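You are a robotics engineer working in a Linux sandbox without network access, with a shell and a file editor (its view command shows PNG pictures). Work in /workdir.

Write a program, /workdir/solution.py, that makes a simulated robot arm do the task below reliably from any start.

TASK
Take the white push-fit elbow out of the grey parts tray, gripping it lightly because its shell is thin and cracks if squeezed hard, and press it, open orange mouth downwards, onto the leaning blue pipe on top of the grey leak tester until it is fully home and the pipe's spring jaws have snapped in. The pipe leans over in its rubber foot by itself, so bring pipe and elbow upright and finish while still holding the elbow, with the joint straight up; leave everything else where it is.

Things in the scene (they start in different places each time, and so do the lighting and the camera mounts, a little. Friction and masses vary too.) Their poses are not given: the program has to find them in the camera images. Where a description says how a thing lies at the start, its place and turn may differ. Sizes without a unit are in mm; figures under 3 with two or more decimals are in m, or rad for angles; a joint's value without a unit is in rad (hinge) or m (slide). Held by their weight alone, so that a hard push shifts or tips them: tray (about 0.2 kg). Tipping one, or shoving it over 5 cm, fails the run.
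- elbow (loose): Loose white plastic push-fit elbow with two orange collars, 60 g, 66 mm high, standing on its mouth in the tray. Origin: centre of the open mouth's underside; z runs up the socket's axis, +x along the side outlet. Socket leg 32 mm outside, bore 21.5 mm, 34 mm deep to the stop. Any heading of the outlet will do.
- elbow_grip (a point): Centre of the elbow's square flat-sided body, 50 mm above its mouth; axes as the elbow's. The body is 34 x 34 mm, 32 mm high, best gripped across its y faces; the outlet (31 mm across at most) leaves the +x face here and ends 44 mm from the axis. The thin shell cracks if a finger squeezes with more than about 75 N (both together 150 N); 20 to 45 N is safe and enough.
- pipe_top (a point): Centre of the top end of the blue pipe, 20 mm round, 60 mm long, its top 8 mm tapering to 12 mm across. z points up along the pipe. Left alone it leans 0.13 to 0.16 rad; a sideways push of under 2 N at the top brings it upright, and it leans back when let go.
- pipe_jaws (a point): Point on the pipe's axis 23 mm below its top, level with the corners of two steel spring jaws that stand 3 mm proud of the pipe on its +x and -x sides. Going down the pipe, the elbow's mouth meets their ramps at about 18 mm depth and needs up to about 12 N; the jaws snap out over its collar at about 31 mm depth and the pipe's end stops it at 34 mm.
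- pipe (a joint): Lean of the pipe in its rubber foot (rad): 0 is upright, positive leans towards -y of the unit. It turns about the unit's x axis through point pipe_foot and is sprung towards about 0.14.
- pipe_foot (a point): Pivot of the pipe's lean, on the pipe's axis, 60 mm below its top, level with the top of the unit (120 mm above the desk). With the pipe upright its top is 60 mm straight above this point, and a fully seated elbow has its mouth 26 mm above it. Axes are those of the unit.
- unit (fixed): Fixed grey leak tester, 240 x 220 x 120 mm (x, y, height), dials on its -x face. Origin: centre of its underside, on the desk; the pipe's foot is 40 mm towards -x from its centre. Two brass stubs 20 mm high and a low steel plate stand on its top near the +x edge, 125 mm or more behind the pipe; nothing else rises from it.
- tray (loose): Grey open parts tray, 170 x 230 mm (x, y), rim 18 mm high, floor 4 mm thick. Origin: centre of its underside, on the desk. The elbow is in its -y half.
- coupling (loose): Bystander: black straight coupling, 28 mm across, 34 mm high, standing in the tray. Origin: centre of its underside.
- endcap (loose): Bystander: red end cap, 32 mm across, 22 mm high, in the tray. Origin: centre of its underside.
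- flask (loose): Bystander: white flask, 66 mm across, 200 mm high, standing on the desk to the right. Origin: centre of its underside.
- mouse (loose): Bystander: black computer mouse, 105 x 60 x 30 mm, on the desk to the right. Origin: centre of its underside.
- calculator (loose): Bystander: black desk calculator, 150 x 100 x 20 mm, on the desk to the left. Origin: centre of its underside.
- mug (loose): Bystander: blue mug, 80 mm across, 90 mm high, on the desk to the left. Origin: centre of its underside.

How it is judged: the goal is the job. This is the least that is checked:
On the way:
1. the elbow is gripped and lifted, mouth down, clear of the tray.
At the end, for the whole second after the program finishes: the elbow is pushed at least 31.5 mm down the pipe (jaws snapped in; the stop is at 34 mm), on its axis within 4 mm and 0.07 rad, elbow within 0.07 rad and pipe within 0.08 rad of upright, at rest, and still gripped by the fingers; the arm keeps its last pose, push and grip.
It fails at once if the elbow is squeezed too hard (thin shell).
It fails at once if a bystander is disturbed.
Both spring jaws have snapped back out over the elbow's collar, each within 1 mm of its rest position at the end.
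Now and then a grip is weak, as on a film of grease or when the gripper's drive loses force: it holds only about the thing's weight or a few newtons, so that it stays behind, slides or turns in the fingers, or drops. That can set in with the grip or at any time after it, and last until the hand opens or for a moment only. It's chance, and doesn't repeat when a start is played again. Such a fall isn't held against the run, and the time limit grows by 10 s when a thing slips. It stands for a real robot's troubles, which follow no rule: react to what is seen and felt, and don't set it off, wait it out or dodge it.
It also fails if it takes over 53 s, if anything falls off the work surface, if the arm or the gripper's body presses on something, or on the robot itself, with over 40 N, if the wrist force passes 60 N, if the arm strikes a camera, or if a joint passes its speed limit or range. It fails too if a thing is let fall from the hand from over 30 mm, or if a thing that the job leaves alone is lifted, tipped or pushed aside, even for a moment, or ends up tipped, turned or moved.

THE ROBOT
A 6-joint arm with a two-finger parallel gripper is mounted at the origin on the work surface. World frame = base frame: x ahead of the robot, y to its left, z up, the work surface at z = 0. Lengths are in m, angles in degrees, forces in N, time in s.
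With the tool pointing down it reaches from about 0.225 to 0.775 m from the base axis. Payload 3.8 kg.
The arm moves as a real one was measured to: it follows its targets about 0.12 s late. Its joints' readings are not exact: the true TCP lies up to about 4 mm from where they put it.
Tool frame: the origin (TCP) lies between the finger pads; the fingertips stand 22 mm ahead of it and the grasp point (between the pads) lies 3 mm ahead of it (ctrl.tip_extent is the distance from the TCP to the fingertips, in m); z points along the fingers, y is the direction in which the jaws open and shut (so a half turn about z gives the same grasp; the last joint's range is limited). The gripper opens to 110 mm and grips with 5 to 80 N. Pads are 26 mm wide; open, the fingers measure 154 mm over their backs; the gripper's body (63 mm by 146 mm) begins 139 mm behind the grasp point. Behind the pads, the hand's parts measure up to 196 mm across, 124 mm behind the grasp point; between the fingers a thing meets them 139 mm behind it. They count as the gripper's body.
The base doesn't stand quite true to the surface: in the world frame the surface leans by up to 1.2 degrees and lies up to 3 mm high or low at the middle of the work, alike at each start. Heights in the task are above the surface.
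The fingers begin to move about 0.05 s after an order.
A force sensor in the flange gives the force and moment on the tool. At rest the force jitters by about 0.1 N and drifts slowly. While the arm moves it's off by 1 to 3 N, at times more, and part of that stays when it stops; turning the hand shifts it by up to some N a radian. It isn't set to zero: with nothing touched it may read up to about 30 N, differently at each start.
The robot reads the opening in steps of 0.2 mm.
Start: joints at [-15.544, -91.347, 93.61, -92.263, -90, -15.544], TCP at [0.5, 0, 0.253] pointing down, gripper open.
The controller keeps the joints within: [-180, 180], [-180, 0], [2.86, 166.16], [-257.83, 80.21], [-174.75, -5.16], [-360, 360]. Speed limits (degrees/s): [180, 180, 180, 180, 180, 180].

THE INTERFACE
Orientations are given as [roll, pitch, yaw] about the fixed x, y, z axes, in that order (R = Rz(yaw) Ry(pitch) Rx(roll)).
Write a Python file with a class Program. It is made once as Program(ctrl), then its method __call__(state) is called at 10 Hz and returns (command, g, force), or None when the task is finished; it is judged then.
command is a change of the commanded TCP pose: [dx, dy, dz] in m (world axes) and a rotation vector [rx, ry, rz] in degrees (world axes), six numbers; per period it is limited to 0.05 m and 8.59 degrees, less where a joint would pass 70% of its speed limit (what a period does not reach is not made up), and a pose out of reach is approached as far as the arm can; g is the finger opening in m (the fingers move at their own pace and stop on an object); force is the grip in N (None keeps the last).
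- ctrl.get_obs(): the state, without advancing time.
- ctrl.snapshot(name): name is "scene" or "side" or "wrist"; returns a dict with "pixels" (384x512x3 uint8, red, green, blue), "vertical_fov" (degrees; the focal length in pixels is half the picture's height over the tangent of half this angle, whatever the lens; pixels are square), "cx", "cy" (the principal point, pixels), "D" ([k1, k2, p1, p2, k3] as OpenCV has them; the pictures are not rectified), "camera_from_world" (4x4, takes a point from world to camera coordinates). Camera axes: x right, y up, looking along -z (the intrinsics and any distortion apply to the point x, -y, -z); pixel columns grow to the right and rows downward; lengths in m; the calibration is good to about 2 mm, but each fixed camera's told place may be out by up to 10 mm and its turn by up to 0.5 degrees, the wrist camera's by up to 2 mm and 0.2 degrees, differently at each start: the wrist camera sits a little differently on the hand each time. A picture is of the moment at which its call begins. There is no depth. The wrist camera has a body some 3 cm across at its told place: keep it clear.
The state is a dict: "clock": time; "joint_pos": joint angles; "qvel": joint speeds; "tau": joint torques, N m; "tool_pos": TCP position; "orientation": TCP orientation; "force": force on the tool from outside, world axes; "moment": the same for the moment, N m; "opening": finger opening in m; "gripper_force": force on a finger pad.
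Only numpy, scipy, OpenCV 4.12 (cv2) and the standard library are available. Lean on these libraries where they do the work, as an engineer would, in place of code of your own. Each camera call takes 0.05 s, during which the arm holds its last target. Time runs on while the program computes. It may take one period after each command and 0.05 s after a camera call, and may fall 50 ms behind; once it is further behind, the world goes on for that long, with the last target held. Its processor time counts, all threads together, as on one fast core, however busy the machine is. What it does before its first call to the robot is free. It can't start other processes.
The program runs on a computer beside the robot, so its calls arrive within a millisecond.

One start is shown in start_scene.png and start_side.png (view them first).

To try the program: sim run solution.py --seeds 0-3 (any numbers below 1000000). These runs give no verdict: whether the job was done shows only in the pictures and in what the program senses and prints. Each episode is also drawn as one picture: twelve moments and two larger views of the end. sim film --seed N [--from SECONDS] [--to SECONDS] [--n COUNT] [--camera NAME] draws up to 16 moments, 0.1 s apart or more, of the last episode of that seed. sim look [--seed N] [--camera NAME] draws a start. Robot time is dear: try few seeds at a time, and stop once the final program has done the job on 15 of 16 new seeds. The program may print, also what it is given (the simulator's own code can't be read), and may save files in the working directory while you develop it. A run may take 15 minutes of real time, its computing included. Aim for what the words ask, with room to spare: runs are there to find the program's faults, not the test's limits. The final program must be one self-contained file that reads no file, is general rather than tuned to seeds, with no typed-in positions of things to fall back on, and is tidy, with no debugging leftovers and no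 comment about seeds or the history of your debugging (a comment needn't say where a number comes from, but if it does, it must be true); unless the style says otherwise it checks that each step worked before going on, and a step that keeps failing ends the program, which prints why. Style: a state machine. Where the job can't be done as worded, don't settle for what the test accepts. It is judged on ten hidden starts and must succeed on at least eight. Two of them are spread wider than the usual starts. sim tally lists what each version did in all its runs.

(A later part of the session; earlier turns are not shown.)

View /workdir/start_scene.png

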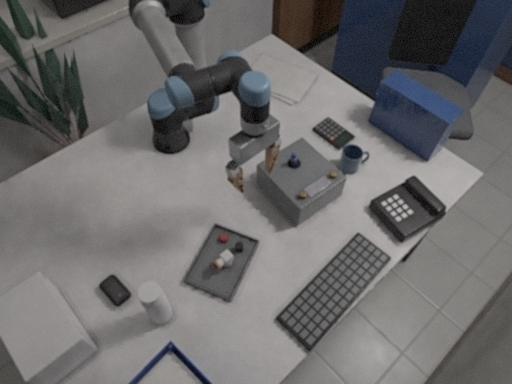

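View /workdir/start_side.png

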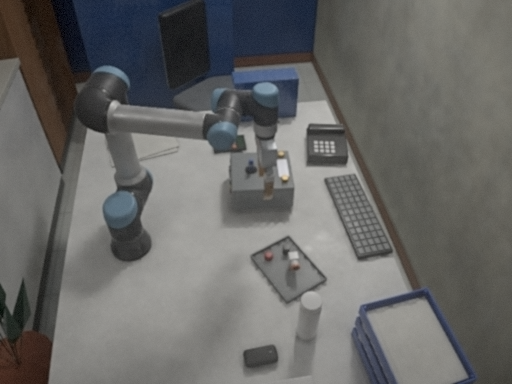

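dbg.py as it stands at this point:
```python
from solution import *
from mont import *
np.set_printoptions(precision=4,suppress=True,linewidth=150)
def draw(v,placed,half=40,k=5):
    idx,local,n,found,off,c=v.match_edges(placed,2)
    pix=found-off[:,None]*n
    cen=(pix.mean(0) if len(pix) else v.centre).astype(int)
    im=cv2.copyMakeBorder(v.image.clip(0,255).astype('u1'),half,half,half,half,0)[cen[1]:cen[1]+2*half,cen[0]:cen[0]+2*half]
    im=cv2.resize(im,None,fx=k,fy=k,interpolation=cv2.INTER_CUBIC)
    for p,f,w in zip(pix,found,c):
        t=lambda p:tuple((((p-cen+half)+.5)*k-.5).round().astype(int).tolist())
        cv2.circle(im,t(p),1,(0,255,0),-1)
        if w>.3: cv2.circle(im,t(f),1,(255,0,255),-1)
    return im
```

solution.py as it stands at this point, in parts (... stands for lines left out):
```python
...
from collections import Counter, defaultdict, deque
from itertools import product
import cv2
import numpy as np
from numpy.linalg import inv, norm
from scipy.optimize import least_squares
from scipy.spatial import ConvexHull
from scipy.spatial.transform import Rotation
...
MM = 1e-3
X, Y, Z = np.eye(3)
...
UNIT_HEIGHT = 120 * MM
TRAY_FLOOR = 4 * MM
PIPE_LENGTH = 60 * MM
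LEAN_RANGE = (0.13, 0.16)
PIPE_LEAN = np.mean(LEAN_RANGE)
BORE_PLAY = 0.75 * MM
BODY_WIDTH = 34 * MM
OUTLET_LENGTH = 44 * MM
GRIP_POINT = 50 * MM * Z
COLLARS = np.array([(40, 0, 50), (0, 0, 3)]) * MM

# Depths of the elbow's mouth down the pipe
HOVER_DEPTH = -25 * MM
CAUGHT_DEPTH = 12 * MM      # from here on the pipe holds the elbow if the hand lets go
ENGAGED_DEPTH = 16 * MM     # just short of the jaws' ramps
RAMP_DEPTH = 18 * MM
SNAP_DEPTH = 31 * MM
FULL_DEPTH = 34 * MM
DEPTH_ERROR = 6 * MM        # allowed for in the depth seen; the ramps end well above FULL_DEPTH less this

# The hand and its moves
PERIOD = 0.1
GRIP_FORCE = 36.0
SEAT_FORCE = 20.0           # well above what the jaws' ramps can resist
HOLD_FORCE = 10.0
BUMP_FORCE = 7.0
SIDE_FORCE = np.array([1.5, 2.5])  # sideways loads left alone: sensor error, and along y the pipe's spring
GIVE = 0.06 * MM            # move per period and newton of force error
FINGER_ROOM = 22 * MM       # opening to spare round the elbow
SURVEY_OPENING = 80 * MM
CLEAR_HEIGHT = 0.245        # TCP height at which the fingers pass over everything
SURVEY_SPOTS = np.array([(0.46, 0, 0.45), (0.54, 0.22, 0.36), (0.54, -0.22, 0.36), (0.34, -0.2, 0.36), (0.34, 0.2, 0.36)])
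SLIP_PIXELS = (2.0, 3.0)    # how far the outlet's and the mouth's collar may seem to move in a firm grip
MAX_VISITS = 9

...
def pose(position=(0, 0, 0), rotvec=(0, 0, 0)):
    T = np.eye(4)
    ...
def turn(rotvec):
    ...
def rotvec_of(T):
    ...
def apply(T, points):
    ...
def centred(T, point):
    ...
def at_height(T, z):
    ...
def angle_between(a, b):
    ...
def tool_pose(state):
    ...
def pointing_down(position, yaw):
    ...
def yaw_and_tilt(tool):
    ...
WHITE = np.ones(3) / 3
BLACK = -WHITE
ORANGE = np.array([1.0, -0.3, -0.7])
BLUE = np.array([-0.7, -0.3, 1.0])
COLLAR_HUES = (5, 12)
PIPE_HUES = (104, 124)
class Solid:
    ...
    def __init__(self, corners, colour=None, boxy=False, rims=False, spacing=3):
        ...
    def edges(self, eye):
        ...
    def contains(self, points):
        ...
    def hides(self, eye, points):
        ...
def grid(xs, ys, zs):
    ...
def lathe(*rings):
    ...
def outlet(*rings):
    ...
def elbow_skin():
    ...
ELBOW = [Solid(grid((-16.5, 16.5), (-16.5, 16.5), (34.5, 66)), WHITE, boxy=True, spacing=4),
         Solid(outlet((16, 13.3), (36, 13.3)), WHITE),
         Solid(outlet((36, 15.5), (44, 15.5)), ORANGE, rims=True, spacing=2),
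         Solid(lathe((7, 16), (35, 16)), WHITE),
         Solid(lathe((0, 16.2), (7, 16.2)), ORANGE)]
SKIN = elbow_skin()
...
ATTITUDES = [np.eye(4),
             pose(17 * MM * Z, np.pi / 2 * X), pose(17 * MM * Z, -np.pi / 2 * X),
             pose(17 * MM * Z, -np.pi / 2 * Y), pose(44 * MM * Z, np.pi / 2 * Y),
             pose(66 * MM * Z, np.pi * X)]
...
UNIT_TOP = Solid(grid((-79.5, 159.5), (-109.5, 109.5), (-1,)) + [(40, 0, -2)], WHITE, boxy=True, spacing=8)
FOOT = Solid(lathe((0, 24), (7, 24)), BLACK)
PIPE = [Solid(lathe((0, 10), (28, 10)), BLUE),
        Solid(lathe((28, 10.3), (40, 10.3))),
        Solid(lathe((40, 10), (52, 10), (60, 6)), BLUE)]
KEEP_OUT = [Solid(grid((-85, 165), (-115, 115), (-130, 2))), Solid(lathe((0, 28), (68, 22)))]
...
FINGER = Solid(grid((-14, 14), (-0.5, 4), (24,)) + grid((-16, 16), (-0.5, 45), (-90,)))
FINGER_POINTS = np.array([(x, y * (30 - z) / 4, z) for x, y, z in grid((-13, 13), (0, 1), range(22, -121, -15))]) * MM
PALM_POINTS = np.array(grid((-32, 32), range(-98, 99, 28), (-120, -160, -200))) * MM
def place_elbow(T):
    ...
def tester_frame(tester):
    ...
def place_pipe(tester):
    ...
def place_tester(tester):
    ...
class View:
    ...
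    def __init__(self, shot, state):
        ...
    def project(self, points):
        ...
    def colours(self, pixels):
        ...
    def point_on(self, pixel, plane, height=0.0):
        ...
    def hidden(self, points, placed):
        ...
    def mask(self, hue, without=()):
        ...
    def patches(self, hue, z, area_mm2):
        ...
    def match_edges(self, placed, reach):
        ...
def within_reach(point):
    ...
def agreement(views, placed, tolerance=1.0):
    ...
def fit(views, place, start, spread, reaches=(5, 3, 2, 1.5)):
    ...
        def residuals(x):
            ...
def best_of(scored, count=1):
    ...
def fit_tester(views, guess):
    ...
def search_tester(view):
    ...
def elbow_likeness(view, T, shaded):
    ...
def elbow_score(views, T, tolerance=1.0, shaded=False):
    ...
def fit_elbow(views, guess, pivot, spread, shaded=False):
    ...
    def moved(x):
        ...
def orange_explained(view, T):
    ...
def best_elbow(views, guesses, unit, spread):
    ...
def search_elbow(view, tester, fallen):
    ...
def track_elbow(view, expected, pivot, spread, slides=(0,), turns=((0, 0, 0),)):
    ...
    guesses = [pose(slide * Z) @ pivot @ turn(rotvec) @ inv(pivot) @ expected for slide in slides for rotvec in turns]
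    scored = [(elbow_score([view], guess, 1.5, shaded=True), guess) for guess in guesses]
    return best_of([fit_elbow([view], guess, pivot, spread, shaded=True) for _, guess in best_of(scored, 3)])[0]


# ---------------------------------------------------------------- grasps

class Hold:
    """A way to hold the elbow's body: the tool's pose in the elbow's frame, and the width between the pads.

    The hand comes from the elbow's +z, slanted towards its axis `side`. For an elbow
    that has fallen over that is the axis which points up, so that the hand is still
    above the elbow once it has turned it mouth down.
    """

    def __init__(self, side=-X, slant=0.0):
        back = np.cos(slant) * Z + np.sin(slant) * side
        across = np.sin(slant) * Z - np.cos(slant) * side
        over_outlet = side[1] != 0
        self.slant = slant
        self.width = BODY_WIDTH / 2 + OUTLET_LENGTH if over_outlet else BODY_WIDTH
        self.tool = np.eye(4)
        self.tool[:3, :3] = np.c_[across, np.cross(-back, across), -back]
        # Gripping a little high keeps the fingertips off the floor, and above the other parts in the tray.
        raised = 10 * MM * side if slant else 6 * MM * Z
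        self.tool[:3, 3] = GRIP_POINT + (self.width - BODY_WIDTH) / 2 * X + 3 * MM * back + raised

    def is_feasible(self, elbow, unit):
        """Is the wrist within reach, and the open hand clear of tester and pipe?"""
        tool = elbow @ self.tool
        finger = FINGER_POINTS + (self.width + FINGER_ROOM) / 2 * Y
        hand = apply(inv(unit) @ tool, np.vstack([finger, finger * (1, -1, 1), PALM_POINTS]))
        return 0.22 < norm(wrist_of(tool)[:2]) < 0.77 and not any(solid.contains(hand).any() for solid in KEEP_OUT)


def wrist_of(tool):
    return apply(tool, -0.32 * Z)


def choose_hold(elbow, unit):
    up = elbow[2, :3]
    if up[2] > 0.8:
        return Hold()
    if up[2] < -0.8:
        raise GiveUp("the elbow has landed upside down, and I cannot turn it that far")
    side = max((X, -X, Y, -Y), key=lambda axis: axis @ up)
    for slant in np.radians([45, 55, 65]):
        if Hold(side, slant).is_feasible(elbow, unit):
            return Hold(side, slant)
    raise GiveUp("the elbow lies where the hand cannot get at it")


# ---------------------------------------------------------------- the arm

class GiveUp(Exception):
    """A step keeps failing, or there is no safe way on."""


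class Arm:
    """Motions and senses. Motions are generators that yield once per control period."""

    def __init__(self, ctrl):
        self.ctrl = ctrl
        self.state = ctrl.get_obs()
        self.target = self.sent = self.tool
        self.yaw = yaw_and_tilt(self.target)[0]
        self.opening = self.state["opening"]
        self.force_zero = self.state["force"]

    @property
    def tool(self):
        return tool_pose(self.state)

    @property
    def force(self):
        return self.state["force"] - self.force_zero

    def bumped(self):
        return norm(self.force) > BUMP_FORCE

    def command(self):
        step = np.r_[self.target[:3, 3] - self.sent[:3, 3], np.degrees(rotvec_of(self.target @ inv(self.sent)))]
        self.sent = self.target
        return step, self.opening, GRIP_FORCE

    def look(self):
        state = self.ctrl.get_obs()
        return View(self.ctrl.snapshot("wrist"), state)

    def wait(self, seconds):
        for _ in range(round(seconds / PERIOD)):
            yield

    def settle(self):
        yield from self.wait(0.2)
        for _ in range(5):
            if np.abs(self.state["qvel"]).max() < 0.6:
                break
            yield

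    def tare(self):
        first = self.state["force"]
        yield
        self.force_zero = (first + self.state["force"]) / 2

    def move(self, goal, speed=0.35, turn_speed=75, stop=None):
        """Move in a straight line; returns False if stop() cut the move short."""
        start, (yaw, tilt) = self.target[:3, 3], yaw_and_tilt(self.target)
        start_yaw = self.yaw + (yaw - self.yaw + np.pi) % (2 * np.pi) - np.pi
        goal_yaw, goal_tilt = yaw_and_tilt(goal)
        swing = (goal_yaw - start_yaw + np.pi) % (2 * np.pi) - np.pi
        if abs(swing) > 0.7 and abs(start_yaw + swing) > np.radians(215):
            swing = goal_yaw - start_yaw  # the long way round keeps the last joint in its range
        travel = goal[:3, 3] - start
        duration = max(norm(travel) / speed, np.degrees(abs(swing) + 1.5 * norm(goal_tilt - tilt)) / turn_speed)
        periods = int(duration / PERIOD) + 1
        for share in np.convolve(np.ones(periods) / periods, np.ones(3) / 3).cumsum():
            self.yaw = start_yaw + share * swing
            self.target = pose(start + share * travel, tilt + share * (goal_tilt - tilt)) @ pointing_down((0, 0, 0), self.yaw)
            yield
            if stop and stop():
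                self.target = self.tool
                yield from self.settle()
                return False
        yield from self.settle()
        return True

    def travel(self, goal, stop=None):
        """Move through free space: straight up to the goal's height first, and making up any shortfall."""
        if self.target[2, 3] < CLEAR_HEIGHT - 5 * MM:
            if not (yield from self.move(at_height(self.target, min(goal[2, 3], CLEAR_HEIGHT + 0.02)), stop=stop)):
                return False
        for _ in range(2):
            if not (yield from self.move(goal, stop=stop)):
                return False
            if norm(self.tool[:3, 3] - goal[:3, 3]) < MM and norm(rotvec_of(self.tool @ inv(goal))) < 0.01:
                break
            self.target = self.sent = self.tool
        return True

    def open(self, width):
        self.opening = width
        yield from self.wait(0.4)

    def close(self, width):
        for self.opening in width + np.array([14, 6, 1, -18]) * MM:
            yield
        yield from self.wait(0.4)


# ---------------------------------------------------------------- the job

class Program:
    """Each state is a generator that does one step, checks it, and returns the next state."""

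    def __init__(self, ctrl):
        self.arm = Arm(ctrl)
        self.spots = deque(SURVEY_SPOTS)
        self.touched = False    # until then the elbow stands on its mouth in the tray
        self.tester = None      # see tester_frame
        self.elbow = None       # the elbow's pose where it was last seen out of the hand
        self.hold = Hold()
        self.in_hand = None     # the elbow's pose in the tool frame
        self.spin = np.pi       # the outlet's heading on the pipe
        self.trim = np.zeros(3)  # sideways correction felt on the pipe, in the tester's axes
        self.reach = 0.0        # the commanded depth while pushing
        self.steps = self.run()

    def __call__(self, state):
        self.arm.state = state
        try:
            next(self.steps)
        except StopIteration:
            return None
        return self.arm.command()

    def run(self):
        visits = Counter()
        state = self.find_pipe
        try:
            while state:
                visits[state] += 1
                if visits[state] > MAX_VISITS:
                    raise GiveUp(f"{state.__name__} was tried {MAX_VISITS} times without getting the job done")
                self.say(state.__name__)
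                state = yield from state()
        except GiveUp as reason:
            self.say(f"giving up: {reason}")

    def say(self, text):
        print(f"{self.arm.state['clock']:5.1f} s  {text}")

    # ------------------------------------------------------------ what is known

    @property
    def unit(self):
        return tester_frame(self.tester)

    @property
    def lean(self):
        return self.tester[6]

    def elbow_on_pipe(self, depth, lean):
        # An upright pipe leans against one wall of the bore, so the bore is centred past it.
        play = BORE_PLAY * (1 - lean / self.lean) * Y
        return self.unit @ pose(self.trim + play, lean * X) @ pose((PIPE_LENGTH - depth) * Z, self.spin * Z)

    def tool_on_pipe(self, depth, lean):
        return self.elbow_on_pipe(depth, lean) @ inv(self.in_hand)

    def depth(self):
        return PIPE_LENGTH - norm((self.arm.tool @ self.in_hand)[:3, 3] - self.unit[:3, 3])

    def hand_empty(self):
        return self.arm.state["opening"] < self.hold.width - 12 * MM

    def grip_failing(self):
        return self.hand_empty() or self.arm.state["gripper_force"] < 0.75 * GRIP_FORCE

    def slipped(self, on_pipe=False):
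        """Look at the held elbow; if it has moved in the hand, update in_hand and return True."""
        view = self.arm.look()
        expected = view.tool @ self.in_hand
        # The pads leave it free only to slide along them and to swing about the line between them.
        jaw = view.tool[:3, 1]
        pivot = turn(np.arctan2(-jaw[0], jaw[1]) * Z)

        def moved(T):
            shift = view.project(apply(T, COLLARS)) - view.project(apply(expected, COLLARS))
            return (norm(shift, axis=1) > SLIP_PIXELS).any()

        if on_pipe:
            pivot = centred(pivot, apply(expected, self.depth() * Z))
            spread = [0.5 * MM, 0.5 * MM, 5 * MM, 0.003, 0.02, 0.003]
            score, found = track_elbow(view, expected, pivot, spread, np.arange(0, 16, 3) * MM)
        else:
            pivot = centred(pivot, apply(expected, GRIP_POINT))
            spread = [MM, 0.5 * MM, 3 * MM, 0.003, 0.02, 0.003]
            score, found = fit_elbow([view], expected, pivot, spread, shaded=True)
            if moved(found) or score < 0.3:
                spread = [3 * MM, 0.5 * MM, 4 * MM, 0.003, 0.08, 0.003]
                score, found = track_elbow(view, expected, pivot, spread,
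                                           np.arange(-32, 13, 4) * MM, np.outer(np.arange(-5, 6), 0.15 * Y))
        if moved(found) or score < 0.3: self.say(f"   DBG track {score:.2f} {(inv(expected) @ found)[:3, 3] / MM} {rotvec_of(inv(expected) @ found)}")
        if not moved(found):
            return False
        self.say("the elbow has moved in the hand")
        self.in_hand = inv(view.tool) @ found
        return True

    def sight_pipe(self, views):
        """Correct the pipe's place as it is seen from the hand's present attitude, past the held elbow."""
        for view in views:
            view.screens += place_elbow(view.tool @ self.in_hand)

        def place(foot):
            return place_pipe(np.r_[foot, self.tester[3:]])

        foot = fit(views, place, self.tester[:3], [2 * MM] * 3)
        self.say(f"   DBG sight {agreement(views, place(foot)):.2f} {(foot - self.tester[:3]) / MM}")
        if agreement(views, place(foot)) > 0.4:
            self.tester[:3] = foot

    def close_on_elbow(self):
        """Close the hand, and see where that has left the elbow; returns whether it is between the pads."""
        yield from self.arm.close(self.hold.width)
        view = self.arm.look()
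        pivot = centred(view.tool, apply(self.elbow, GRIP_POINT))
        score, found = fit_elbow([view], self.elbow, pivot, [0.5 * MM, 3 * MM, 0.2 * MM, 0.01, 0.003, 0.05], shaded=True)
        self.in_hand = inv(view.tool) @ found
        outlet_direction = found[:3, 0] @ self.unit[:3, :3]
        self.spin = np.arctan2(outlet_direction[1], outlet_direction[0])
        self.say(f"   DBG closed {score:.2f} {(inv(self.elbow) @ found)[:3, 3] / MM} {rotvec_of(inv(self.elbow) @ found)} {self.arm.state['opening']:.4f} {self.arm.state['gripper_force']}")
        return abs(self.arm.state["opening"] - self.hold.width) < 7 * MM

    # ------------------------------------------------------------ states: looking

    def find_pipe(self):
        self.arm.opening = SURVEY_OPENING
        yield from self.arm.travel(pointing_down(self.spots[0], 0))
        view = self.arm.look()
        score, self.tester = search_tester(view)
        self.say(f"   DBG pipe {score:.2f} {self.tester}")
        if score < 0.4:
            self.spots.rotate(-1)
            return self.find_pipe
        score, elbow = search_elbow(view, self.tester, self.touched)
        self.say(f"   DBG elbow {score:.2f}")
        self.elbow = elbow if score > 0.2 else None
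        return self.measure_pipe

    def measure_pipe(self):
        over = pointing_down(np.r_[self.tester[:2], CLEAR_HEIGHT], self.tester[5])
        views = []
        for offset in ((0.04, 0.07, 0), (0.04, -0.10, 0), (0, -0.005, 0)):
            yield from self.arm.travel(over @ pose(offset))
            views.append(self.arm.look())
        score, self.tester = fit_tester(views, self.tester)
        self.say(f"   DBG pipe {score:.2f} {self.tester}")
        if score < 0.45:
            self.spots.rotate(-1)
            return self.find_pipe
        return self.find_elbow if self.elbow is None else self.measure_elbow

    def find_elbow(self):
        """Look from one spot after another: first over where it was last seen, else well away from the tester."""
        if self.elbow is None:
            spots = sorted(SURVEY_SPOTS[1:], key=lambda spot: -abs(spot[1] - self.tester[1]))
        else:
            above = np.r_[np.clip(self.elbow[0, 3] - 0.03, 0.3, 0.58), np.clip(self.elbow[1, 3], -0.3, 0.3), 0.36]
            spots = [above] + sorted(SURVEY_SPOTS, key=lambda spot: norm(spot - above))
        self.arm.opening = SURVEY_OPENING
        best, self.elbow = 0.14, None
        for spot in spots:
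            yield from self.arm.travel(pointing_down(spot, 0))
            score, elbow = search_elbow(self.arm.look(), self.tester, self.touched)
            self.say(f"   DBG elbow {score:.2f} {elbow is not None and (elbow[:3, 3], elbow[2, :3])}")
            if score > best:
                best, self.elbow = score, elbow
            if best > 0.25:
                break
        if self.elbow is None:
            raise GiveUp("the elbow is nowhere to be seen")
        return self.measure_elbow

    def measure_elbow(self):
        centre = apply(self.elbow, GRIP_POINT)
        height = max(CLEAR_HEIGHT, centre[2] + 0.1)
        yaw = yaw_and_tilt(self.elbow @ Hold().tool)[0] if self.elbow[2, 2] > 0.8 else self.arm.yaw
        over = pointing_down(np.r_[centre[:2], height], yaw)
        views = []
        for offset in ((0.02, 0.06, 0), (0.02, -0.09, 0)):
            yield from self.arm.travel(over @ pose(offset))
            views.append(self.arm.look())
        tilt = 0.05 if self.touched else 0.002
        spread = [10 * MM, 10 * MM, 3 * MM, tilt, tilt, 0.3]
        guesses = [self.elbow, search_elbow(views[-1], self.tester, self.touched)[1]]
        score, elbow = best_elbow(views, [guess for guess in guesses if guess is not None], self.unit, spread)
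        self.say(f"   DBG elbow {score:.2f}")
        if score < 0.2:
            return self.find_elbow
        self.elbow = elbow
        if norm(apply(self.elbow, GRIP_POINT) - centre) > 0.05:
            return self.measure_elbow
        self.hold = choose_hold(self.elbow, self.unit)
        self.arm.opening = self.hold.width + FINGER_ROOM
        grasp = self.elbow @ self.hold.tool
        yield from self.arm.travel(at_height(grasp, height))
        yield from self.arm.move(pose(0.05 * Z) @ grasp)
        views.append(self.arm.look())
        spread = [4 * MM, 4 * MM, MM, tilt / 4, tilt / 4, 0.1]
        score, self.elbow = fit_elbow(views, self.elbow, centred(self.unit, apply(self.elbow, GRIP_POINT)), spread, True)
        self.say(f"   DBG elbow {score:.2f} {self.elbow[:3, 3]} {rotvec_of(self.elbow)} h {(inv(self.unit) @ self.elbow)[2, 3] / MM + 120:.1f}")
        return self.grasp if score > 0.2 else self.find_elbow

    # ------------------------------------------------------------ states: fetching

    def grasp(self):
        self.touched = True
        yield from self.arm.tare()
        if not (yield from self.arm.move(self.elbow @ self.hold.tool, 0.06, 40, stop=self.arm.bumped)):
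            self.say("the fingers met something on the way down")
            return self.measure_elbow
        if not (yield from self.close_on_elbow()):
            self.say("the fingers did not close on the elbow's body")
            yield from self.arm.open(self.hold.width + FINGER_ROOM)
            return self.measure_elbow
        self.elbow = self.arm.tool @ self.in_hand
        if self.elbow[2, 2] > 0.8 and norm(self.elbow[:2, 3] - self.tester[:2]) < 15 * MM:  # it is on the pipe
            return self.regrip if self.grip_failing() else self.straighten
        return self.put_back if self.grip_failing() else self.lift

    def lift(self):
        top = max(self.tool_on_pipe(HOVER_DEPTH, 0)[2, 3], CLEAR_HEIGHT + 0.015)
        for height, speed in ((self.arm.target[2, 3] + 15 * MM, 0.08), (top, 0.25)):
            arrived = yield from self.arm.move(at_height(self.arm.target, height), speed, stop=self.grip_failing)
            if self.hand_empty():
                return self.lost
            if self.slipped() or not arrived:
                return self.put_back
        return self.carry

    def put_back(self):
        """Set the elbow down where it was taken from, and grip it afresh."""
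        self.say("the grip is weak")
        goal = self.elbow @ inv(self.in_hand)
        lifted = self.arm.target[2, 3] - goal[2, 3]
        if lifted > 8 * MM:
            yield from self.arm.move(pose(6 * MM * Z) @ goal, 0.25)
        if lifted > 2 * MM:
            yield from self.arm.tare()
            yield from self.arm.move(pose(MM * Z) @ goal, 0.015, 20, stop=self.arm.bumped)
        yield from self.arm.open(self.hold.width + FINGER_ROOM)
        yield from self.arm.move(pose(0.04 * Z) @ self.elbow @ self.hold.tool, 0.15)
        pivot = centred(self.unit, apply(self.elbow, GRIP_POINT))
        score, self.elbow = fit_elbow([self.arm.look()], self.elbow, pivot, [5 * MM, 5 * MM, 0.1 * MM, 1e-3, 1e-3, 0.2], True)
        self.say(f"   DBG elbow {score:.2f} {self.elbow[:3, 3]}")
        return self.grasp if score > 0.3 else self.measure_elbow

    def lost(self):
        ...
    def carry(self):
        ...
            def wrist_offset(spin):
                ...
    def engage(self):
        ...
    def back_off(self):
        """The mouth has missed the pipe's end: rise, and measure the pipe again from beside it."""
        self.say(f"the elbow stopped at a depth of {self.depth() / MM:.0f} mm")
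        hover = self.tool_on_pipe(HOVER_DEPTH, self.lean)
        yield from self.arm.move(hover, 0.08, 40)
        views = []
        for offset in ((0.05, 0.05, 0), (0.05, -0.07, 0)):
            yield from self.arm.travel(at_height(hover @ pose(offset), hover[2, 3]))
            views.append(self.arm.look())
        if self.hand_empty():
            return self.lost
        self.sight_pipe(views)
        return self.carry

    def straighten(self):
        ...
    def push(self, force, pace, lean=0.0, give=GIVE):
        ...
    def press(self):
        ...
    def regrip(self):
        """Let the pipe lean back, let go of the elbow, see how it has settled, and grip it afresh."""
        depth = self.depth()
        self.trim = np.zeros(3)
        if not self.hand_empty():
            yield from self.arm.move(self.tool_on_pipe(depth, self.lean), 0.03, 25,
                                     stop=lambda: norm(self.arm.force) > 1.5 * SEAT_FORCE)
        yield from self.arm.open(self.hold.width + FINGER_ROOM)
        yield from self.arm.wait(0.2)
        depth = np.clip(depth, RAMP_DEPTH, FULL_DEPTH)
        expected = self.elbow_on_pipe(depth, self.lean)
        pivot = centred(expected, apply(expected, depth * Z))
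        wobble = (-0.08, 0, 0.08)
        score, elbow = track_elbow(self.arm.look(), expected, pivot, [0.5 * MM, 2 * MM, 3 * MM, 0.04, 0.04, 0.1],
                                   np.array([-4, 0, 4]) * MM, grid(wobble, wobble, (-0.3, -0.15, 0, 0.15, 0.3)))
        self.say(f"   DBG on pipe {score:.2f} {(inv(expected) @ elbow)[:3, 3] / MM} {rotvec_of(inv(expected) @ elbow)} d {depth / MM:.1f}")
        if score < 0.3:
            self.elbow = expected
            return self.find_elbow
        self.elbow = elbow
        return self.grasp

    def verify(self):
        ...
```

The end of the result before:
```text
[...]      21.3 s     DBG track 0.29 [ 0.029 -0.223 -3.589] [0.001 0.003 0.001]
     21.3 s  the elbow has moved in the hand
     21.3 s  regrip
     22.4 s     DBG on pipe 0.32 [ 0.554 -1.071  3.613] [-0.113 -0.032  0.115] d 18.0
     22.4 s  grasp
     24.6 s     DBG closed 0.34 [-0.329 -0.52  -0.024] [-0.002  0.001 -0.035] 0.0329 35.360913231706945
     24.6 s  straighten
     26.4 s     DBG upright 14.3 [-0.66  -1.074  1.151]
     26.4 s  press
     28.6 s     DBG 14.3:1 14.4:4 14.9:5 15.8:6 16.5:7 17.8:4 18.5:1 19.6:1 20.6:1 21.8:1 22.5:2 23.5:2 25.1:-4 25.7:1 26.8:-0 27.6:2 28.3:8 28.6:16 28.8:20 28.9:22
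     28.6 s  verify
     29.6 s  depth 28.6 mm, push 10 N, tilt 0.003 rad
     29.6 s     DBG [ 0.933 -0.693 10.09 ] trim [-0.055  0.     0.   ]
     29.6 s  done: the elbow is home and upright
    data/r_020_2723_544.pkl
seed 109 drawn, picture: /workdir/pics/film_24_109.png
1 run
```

```bash
cd /workdir; cat > t10.py <<'E'
from dbg import *
import glob
ims=[]
D=pickle.load(open(glob.glob('data/r_018*')[0],'rb'))
for p in D['shots'][-3:]:
    v=View(p,p['st']); ims.append(draw(v,place_elbow(D['elbow'])))
ims.append(ims[-1]*0)
for f in ('data/r_019*','data/r_020*'):
    D=pickle.load(open(glob.glob(f)[0],'rb'))
    k=[i for i,p in enumerate(D['shots']) if p['st']['clock']>20 and p['st']['opening']>.05][0]
    for i in (k-1,k,k+1,-1):
        p=D['shots'][i]; v=View(p,p['st']); ih=[t for t in D['trace'] if t['clock']>p['st']['clock']+.04][0]['in_hand']
        if i==k:
            q=D['shots'][k+1]; T=tool_pose(q['st'])@Hold().tool.__class__ if 0 else tool_pose(q['st'])@inv(Hold().tool)
        else: T=v.tool@ih
        ims.append(draw(v,place_elbow(T),67,3)[:400,:400])
mont(ims,4)
E
python3 t10.py
```

View /workdir/m.png

```text
Traceback (most recent call last):
  File "/workdir/t10.py", line 12, in <module>
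    p=D['shots'][i]; v=View(p,p['st']); ih=[t for t in D['trace'] if t['clock']>p['st']['clock']+.04][0]['in_hand']
                                           ~~~~~~~~~~~~~~~~~~~~~~~~~~~~~~~~~~~~~~~~~~~~~~~~~~~~~~~~~~^^^
IndexError: list index out of range
```

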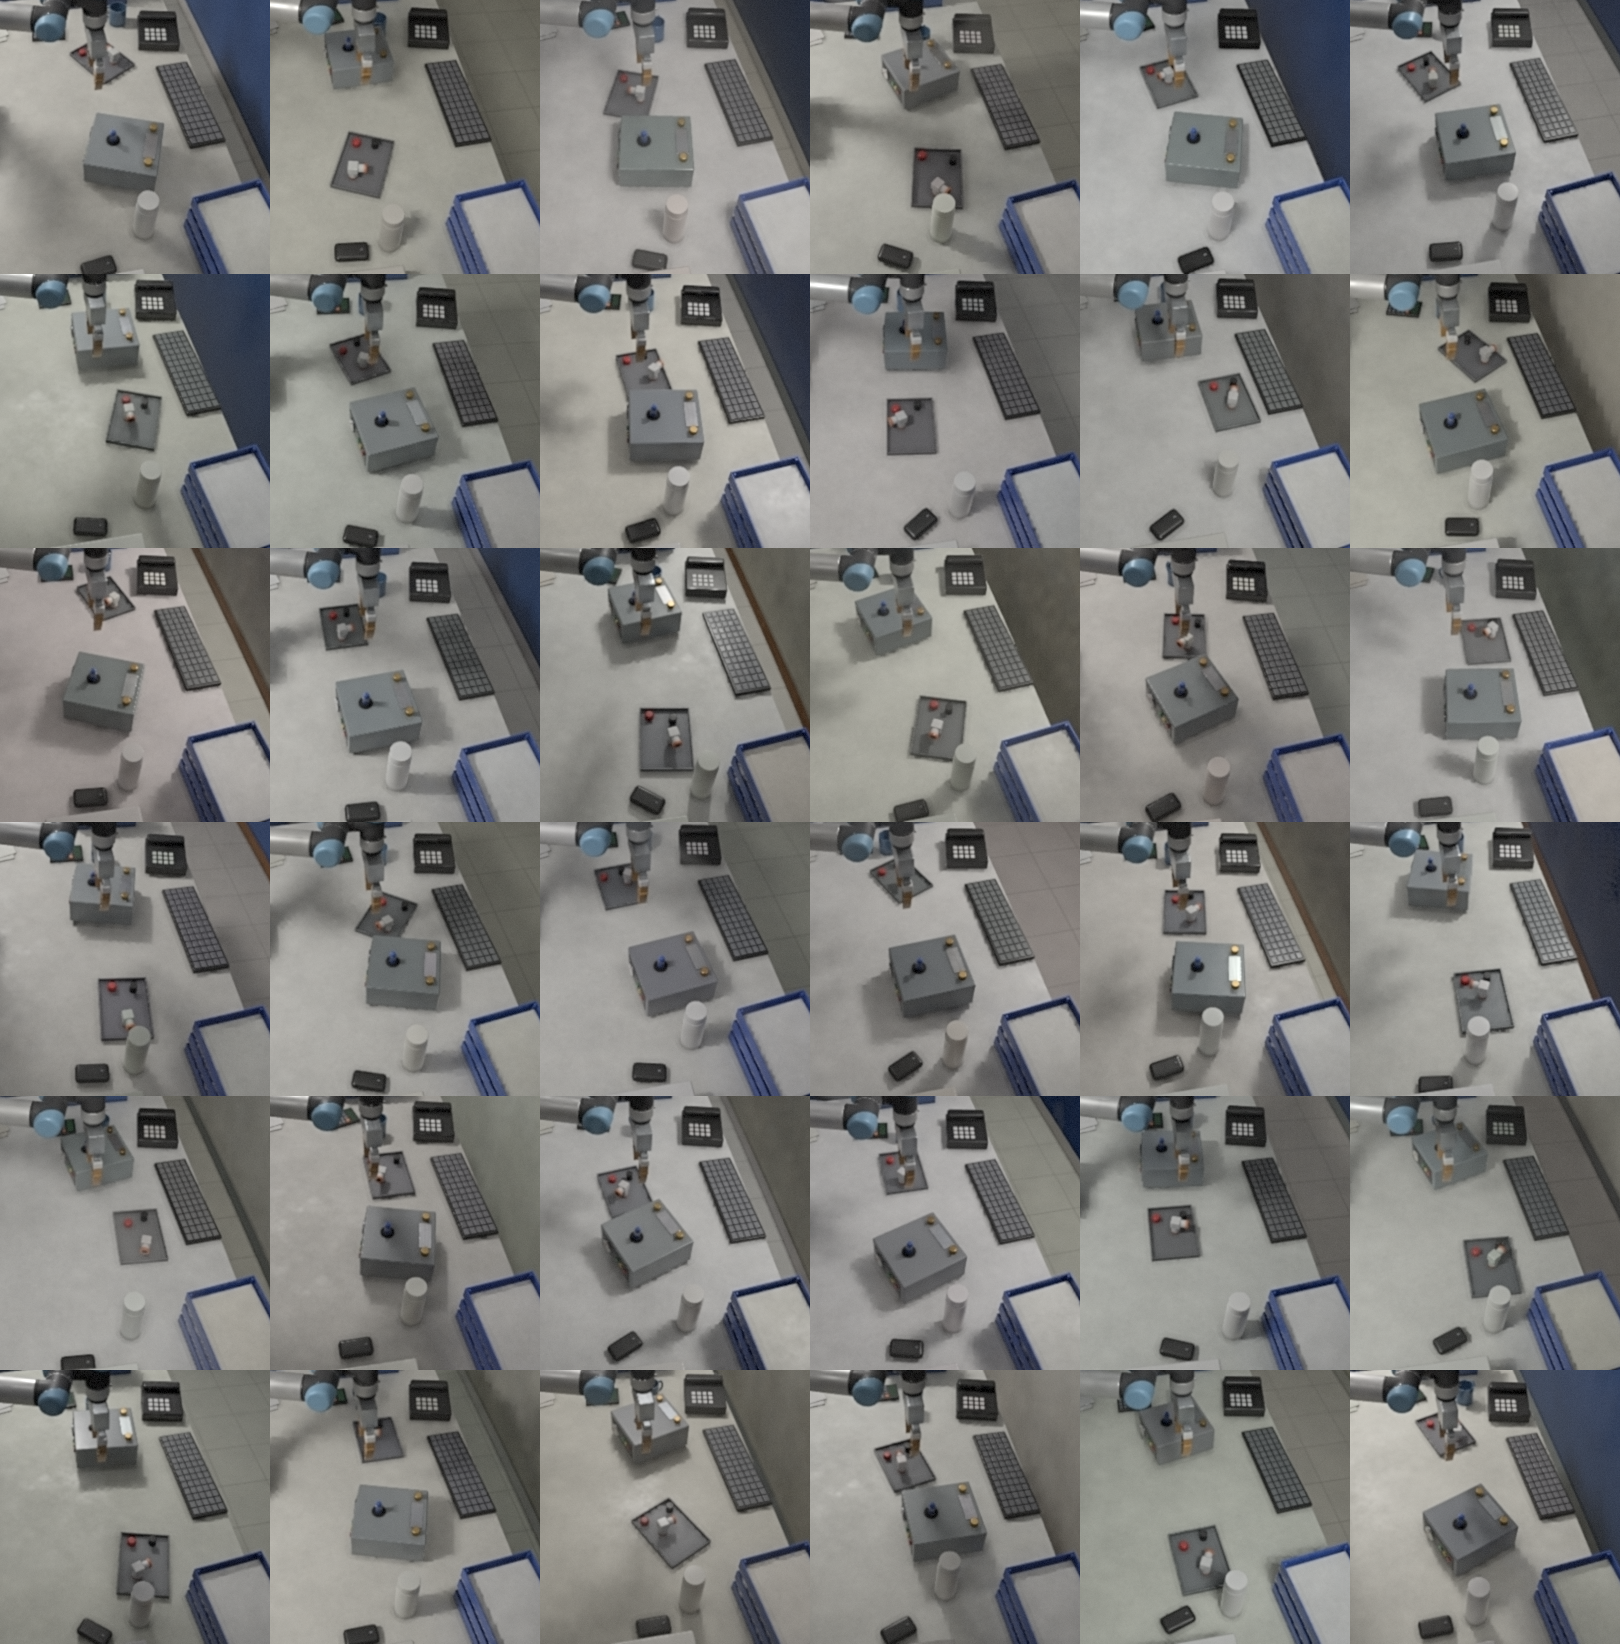

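```bash
cd /workdir; sed -i "s/ih=\[t for t in D\['trace'\] if t\['clock'\]>p\['st'\]\['clock'\]+.04\]\[0\]/ih=([t for t in D['trace'] if t['clock']>p['st']['clock']+.04]+D['trace'][-1:])[0]/" t10.py; python3 t10.py
```

View /workdir/m.png

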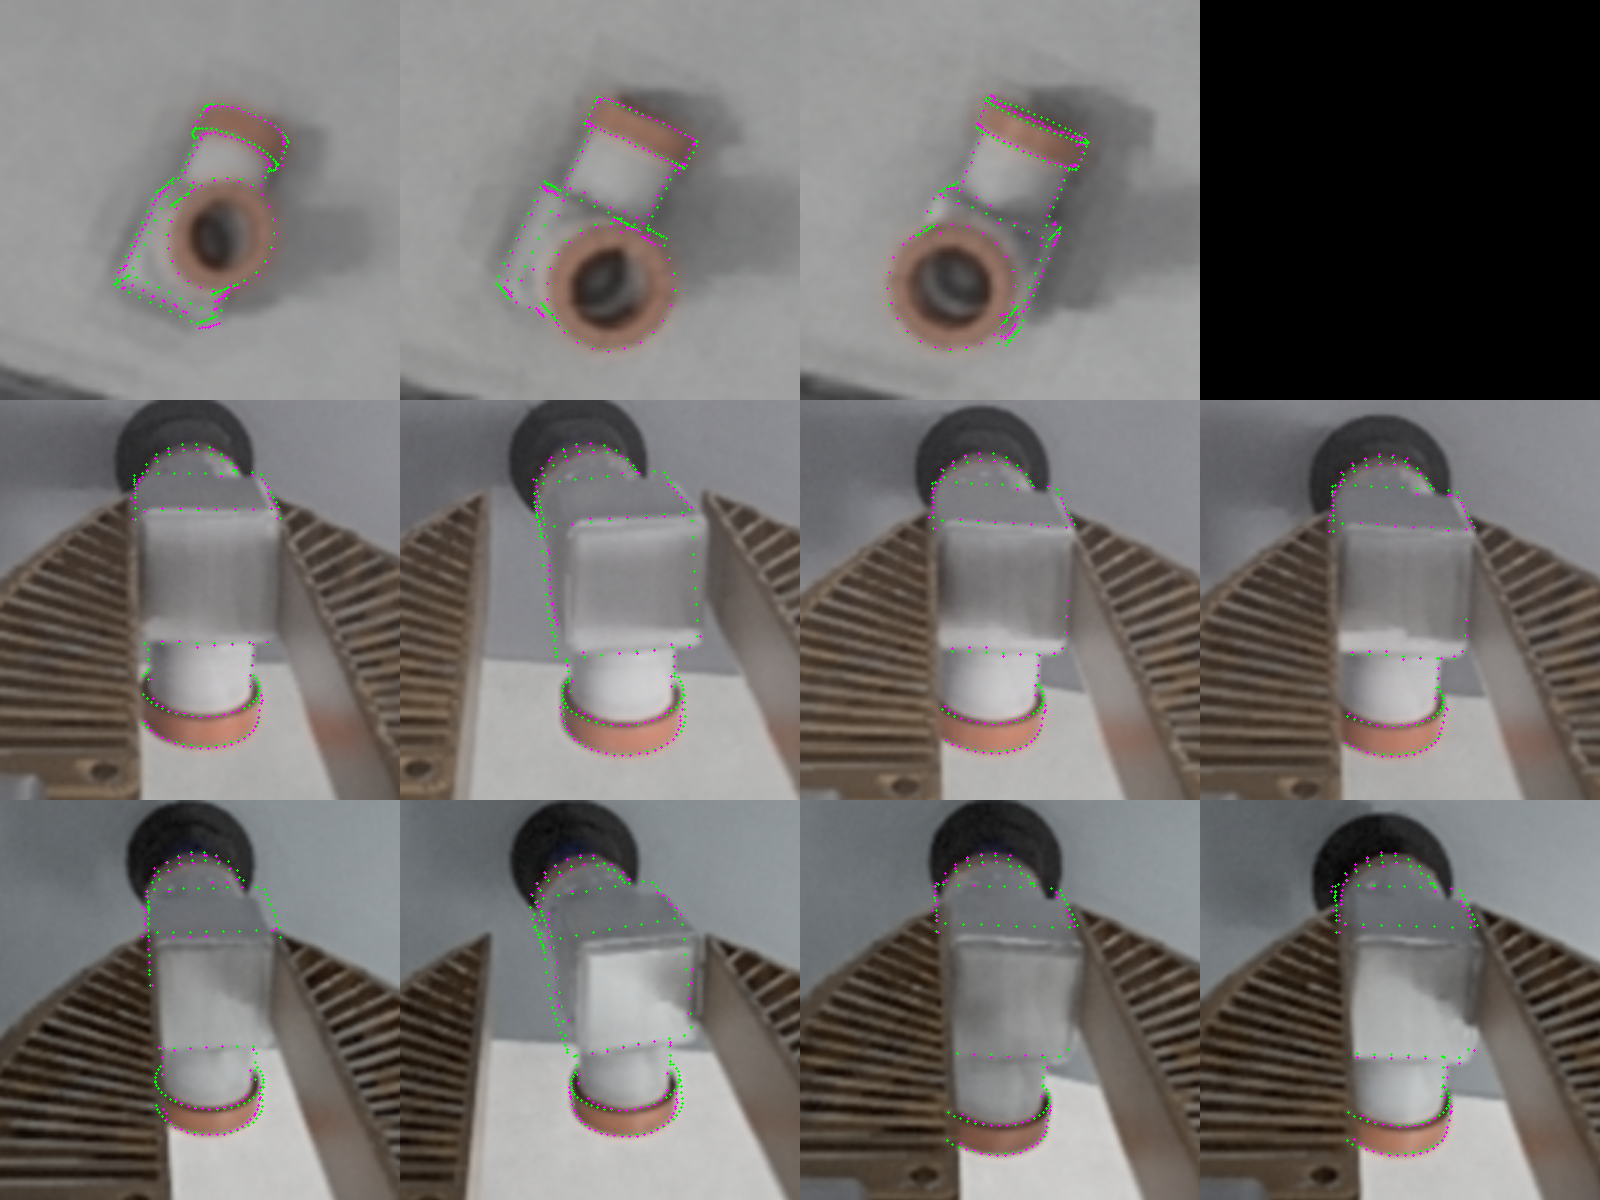

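```bash
cd /workdir; python3 - <<'E'
s=open('solution.py').read()
def rep(a,b):
    global s
    assert a in s,a
    s=s.replace(a,b)
a=s.index("class Hold:"); b=s.index("# ---------------------------------------------------------------- the arm")
s=s[:a]+'''class Hold:
    """A way to hold the elbow's body: the tool's pose in the elbow's frame, and the width between the pads.

    The hand comes from the elbow's +z, slanted towards its axis `side`. For an elbow
    that has fallen over that is the axis which points up, so that the hand is still
    above the elbow once it has turned it mouth down. A slant past the right angle is
    for an elbow that is upside down: half a turn of the hand then lays it on its side.
    """

    def __init__(self, side=-X, slant=0.0):
        back = np.cos(slant) * Z + np.sin(slant) * side
        across = np.sin(slant) * Z - np.cos(slant) * side
        self.slant = slant
        self.inverted = slant > np.pi / 2
        self.width = BODY_WIDTH / 2 + OUTLET_LENGTH if side[1] else BODY_WIDTH
        # Gripping a little high keeps the fingertips off the floor, and above the other parts in the tray.
        raised = 10 * MM * (side - self.inverted * Z) if slant else 6 * MM * Z
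        self.tool = np.eye(4)
        self.tool[:3, :3] = np.c_[across, np.cross(-back, across), -back]
        self.tool[:3, 3] = GRIP_POINT + (self.width - BODY_WIDTH) / 2 * X + GRASP_OFFSET * back + raised

    def turned_over(self, elbow):
        return pose(MM * Z) @ elbow @ self.tool @ turn(np.pi * Z) @ inv(self.tool)

    def is_feasible(self, elbow, unit):
        """Is the wrist within reach, and the open hand clear of tester and pipe?"""
        tool = elbow @ self.tool
        finger = FINGER_POINTS + (self.width + FINGER_ROOM) / 2 * Y
        hand = apply(inv(unit) @ tool, np.vstack([finger, finger * (1, -1, 1), PALM_POINTS]))
        return 0.22 < norm(wrist_of(tool)[:2]) < 0.82 and not any(solid.contains(hand).any() for solid in KEEP_OUT)


def wrist_of(tool):
    return apply(tool, -0.32 * Z)


def feasible_holds(elbow, unit):
    """The ways to take an elbow at that pose towards mouth down, best first."""
    up = elbow[2, :3]
    if up[2] > 0.8:
        return [Hold()]
    if up[2] < -0.8:
        holds = [Hold(side, np.radians(135)) for side in (X, Y, -Y)]
        holds = [hold for hold in holds if feasible_holds(hold.turned_over(elbow), unit)]
    else:
        side = max((X, -X, Y, -Y), key=lambda axis: axis @ up)
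        holds = [Hold(side, slant) for slant in np.radians([45, 55, 65])]
    return [hold for hold in holds if hold.is_feasible(elbow, unit)]


'''+s[b:]
rep("FINGER_ROOM = 22","GRASP_OFFSET = 3 * MM       # from the TCP to the grasp point\nFINGER_ROOM = 22")
rep("np.degrees(abs(swing) + 1.5 * norm(goal_tilt - tilt))","np.degrees(np.hypot(swing, 1.5 * norm(goal_tilt - tilt)))")
a=s.index("    def measure_elbow("); b=s.index("    # ------------------------------------------------------------ states: fetching")
s=s[:a]+'''    def measure_elbow(self):
        """Fix the elbow's pose from two pictures taken to either side of it."""
        centre = apply(self.elbow, GRIP_POINT)
        yaw = yaw_and_tilt(self.elbow @ Hold().tool)[0] if self.elbow[2, 2] > 0.8 else self.arm.yaw
        over = pointing_down(np.r_[centre[:2], self.height_over_elbow()], yaw)
        self.views = []
        for offset in ((0.02, 0.06, 0), (0.02, -0.09, 0)):
            yield from self.arm.travel(over @ pose(offset))
            self.views.append(self.arm.look())
        tilt = 0.05 if self.touched else 0.002
        guesses = [self.elbow, search_elbow(self.views[-1], self.tester, self.touched)[1]]
        score, elbow = best_elbow(self.views, [guess for guess in guesses if guess is not None], self.unit,
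                                  [10 * MM, 10 * MM, 3 * MM, tilt, tilt, 0.3])
        self.say(f"   DBG elbow {score:.2f}")
        if score < 0.2:
            return self.find_elbow
        self.elbow = elbow
        return self.approach if norm(apply(elbow, GRIP_POINT) - centre) < 0.05 else self.measure_elbow

    def approach(self):
        """Choose a hold, bring the open hand over the elbow, and take a last close look."""
        holds = feasible_holds(self.elbow, self.unit)
        if not holds:
            raise GiveUp("the elbow lies where the hand cannot get at it")
        self.hold = holds[0]
        self.arm.opening = self.hold.width + FINGER_ROOM
        grasp = self.elbow @ self.hold.tool
        yield from self.arm.travel(at_height(grasp, self.height_over_elbow()))
        yield from self.arm.move(pose(0.05 * Z) @ grasp)
        tilt = 0.012 if self.touched else 0.0005
        score, self.elbow = fit_elbow(self.views + [self.arm.look()], self.elbow,
                                      centred(self.unit, apply(self.elbow, GRIP_POINT)),
                                      [4 * MM, 4 * MM, MM, tilt, tilt, 0.1], shaded=True)
        self.say(f"   DBG elbow {score:.2f} {self.elbow[:3, 3]} {self.elbow[2, :3]} h {(inv(self.unit) @ self.elbow)[2, 3] / MM + 120:.1f}")
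        return self.grasp if score > 0.2 else self.find_elbow

'''+s[b:]
rep("    def hand_empty(self):",'''    def height_over_elbow(self):
        return max(CLEAR_HEIGHT, apply(self.elbow, GRIP_POINT)[2] + 0.1)

    def elbow_is_on_pipe(self):
        return self.elbow[2, 2] > 0.8 and norm(self.elbow[:2, 3] - self.tester[:2]) < 15 * MM

    def pipe_end_in(self, elbow):
        """The point on the axis of an elbow on the pipe that is level with the pipe's end."""
        return apply(elbow, (PIPE_LENGTH - norm(elbow[:3, 3] - self.tester[:3])) * Z)

    def hand_empty(self):''')
rep("        if self.elbow[2, 2] > 0.8 and norm(self.elbow[:2, 3] - self.tester[:2]) < 15 * MM:  # it is on the pipe\n","        if self.elbow_is_on_pipe():\n")
rep("centred(pivot, apply(expected, self.depth() * Z))","centred(pivot, self.pipe_end_in(expected))")
rep("centred(expected, apply(expected, depth * Z))","centred(expected, self.pipe_end_in(expected))")
rep('''        pivot = centred(view.tool, apply(self.elbow, GRIP_POINT))
        score, found = fit_elbow([view], self.elbow, pivot, [0.5 * MM, 3 * MM, 0.2 * MM, 0.01, 0.003, 0.05], shaded=True)
''','''        if self.elbow_is_on_pipe():
            pivot = centred(self.elbow, self.pipe_end_in(self.elbow))
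            spread = [0.3 * MM, 2 * MM, 0.1 * MM, 0.03, 0.03, 0.08]
        else:
            pivot = centred(view.tool, apply(self.elbow, GRIP_POINT))
            spread = [0.5 * MM, 3 * MM, 0.2 * MM, 0.01, 0.003, 0.05]
        score, found = fit_elbow([view], self.elbow, pivot, spread, shaded=True)
''')
rep("        return self.carry\n\n    def put_back","        return self.turn_over if self.hold.inverted else self.carry\n\n    def put_back")
a=s.index("    def put_back("); b=s.index("        yield from self.arm.move(pose(0.04 * Z)")
s=s[:a]+'''    def set_down(self):
        """Lower the held elbow to its resting pose, and let go."""
        goal = self.elbow @ inv(self.in_hand)
        lifted = self.arm.target[2, 3] - goal[2, 3]
        if lifted > 8 * MM:
            yield from self.arm.move(pose(6 * MM * Z) @ goal, 0.25)
        if lifted > 2 * MM:
            yield from self.arm.tare()
            yield from self.arm.move(pose(MM * Z) @ goal, 0.015, 20, stop=self.arm.bumped)
        yield from self.arm.open(self.hold.width + FINGER_ROOM)

    def turn_over(self):
        """Lay an elbow that was upside down on its side, where it was found."""
        self.elbow = self.hold.turned_over(self.elbow)
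        goal = at_height(self.elbow @ inv(self.in_hand), self.arm.target[2, 3])
        if not (yield from self.arm.travel(goal, stop=self.hand_empty)):
            return self.lost
        yield from self.set_down()
        self.views = []
        return self.approach

    def put_back(self):
        """The grip is weak: set the elbow down where it was taken from, to grip it afresh."""
        yield from self.set_down()
'''+s[b:]
rep("        self.hold = Hold()\n","        self.views = []         # pictures of it there\n        self.hold = Hold()\n")
rep("""        yield from self.arm.open(self.hold.width + FINGER_ROOM)
        yield from self.arm.wait(0.2)
        depth = np.clip(depth, RAMP_DEPTH, FULL_DEPTH)
        expected = self.elbow_on_pipe(depth, self.lean)
""","""        yield from self.arm.open(self.hold.width + 2 * FINGER_ROOM)
        yield from self.arm.wait(0.3)
        # Let go, it comes to rest on the jaws' ramps, or on the pipe's end, unless the jaws pinch its collar.
        depth = RAMP_DEPTH if depth < CREST_DEPTH else depth if depth < SNAP_DEPTH else min(depth + MM, FULL_DEPTH)
        expected = self.elbow_on_pipe(depth, self.lean)
""")
rep("""[0.5 * MM, 2 * MM, 3 * MM, 0.04, 0.04, 0.1],
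                                   np.array([-4, 0, 4]) * MM, grid(""","""[0.5 * MM, 2 * MM, 0.3 * MM, 0.06, 0.06, 0.1],
                                   turns=grid(""")
rep("SNAP_DEPTH = 31","CREST_DEPTH = 23 * MM\nSNAP_DEPTH = 31")
open('solution.py','w').write(s)
E
cat > t11.py <<'E'
from dbg import *
import glob
ims=[]
for f,ds in (('data/r_019*',[18]),('data/r_020*',[18]),('data/r_006_9772*',[18]),('data/r_006_9775*',[18,33,33])):
    D=pickle.load(open(glob.glob(f)[0],'rb')); U=tester_frame(D['tester'])
    ks=[p for p in D['shots'] if p['st']['clock']>20 and p['st']['opening']>.05]
    for p,d in zip(ks,ds):
        v=View(p,p['st']); e=U@turn(D['tester'][6]*X)@pose((.06-d*MM)*Z,np.pi*Z); pv=centred(e,apply(e,d*MM*Z)); w=(-.08,0,.08)
        for sz in (3,.3):
            s,T=track_elbow(v,e,pv,[.5*MM,2*MM,sz*MM,.06,.06,.1],turns=grid(w,w,(-.3,-.15,0,.15,.3)))
            print(f,sz,round(s,2),(apply(inv(e)@T,d*MM*Z)-d*MM*Z)/MM,rotvec_of(inv(e)@T))
        ims.append(draw(v,place_elbow(T),67,3))
mont(ims,4)
E
python3 t11.py
```

View /workdir/m.png

```text
data/r_019* 3 0.41 [0.0217 1.4465 1.8924] [-0.0539  0.0335  0.0877]
data/r_019* 0.3 0.4 [0.6769 1.597  0.2289] [-0.0522  0.038   0.0846]
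data/r_020* 3 0.31 [0.098  2.512  1.4603] [-0.0834  0.0192  0.0991]
data/r_020* 0.3 0.33 [0.6404 2.9074 0.1365] [-0.1039  0.0216  0.0675]
data/r_006_9772* 3 0.39 [-0.0555  0.7884  1.6286] [-0.0958 -0.017   0.0922]
data/r_006_9772* 0.3 0.39 [0.4129 1.1684 0.1223] [-0.1002 -0.01    0.0722]
data/r_006_9775* 3 0.49 [0.106  1.487  1.4948] [-0.0464  0.0141  0.0779]
data/r_006_9775* 0.3 0.49 [0.4207 1.4798 0.1081] [-0.0453  0.0244  0.0756]
data/r_006_9775* 3 0.52 [0.126  0.1337 1.043 ] [-0.0344  0.0507  0.1411]
data/r_006_9775* 0.3 0.52 [0.4251 0.4042 0.11  ] [-0.029   0.0449  0.1411]
data/r_006_9775* 3 0.59 [-0.0333  0.317   1.5598] [-0.0391  0.0617  0.173 ]
data/r_006_9775* 0.3 0.56 [0.2165 0.4217 0.0708] [-0.0379  0.0621  0.1745]
```

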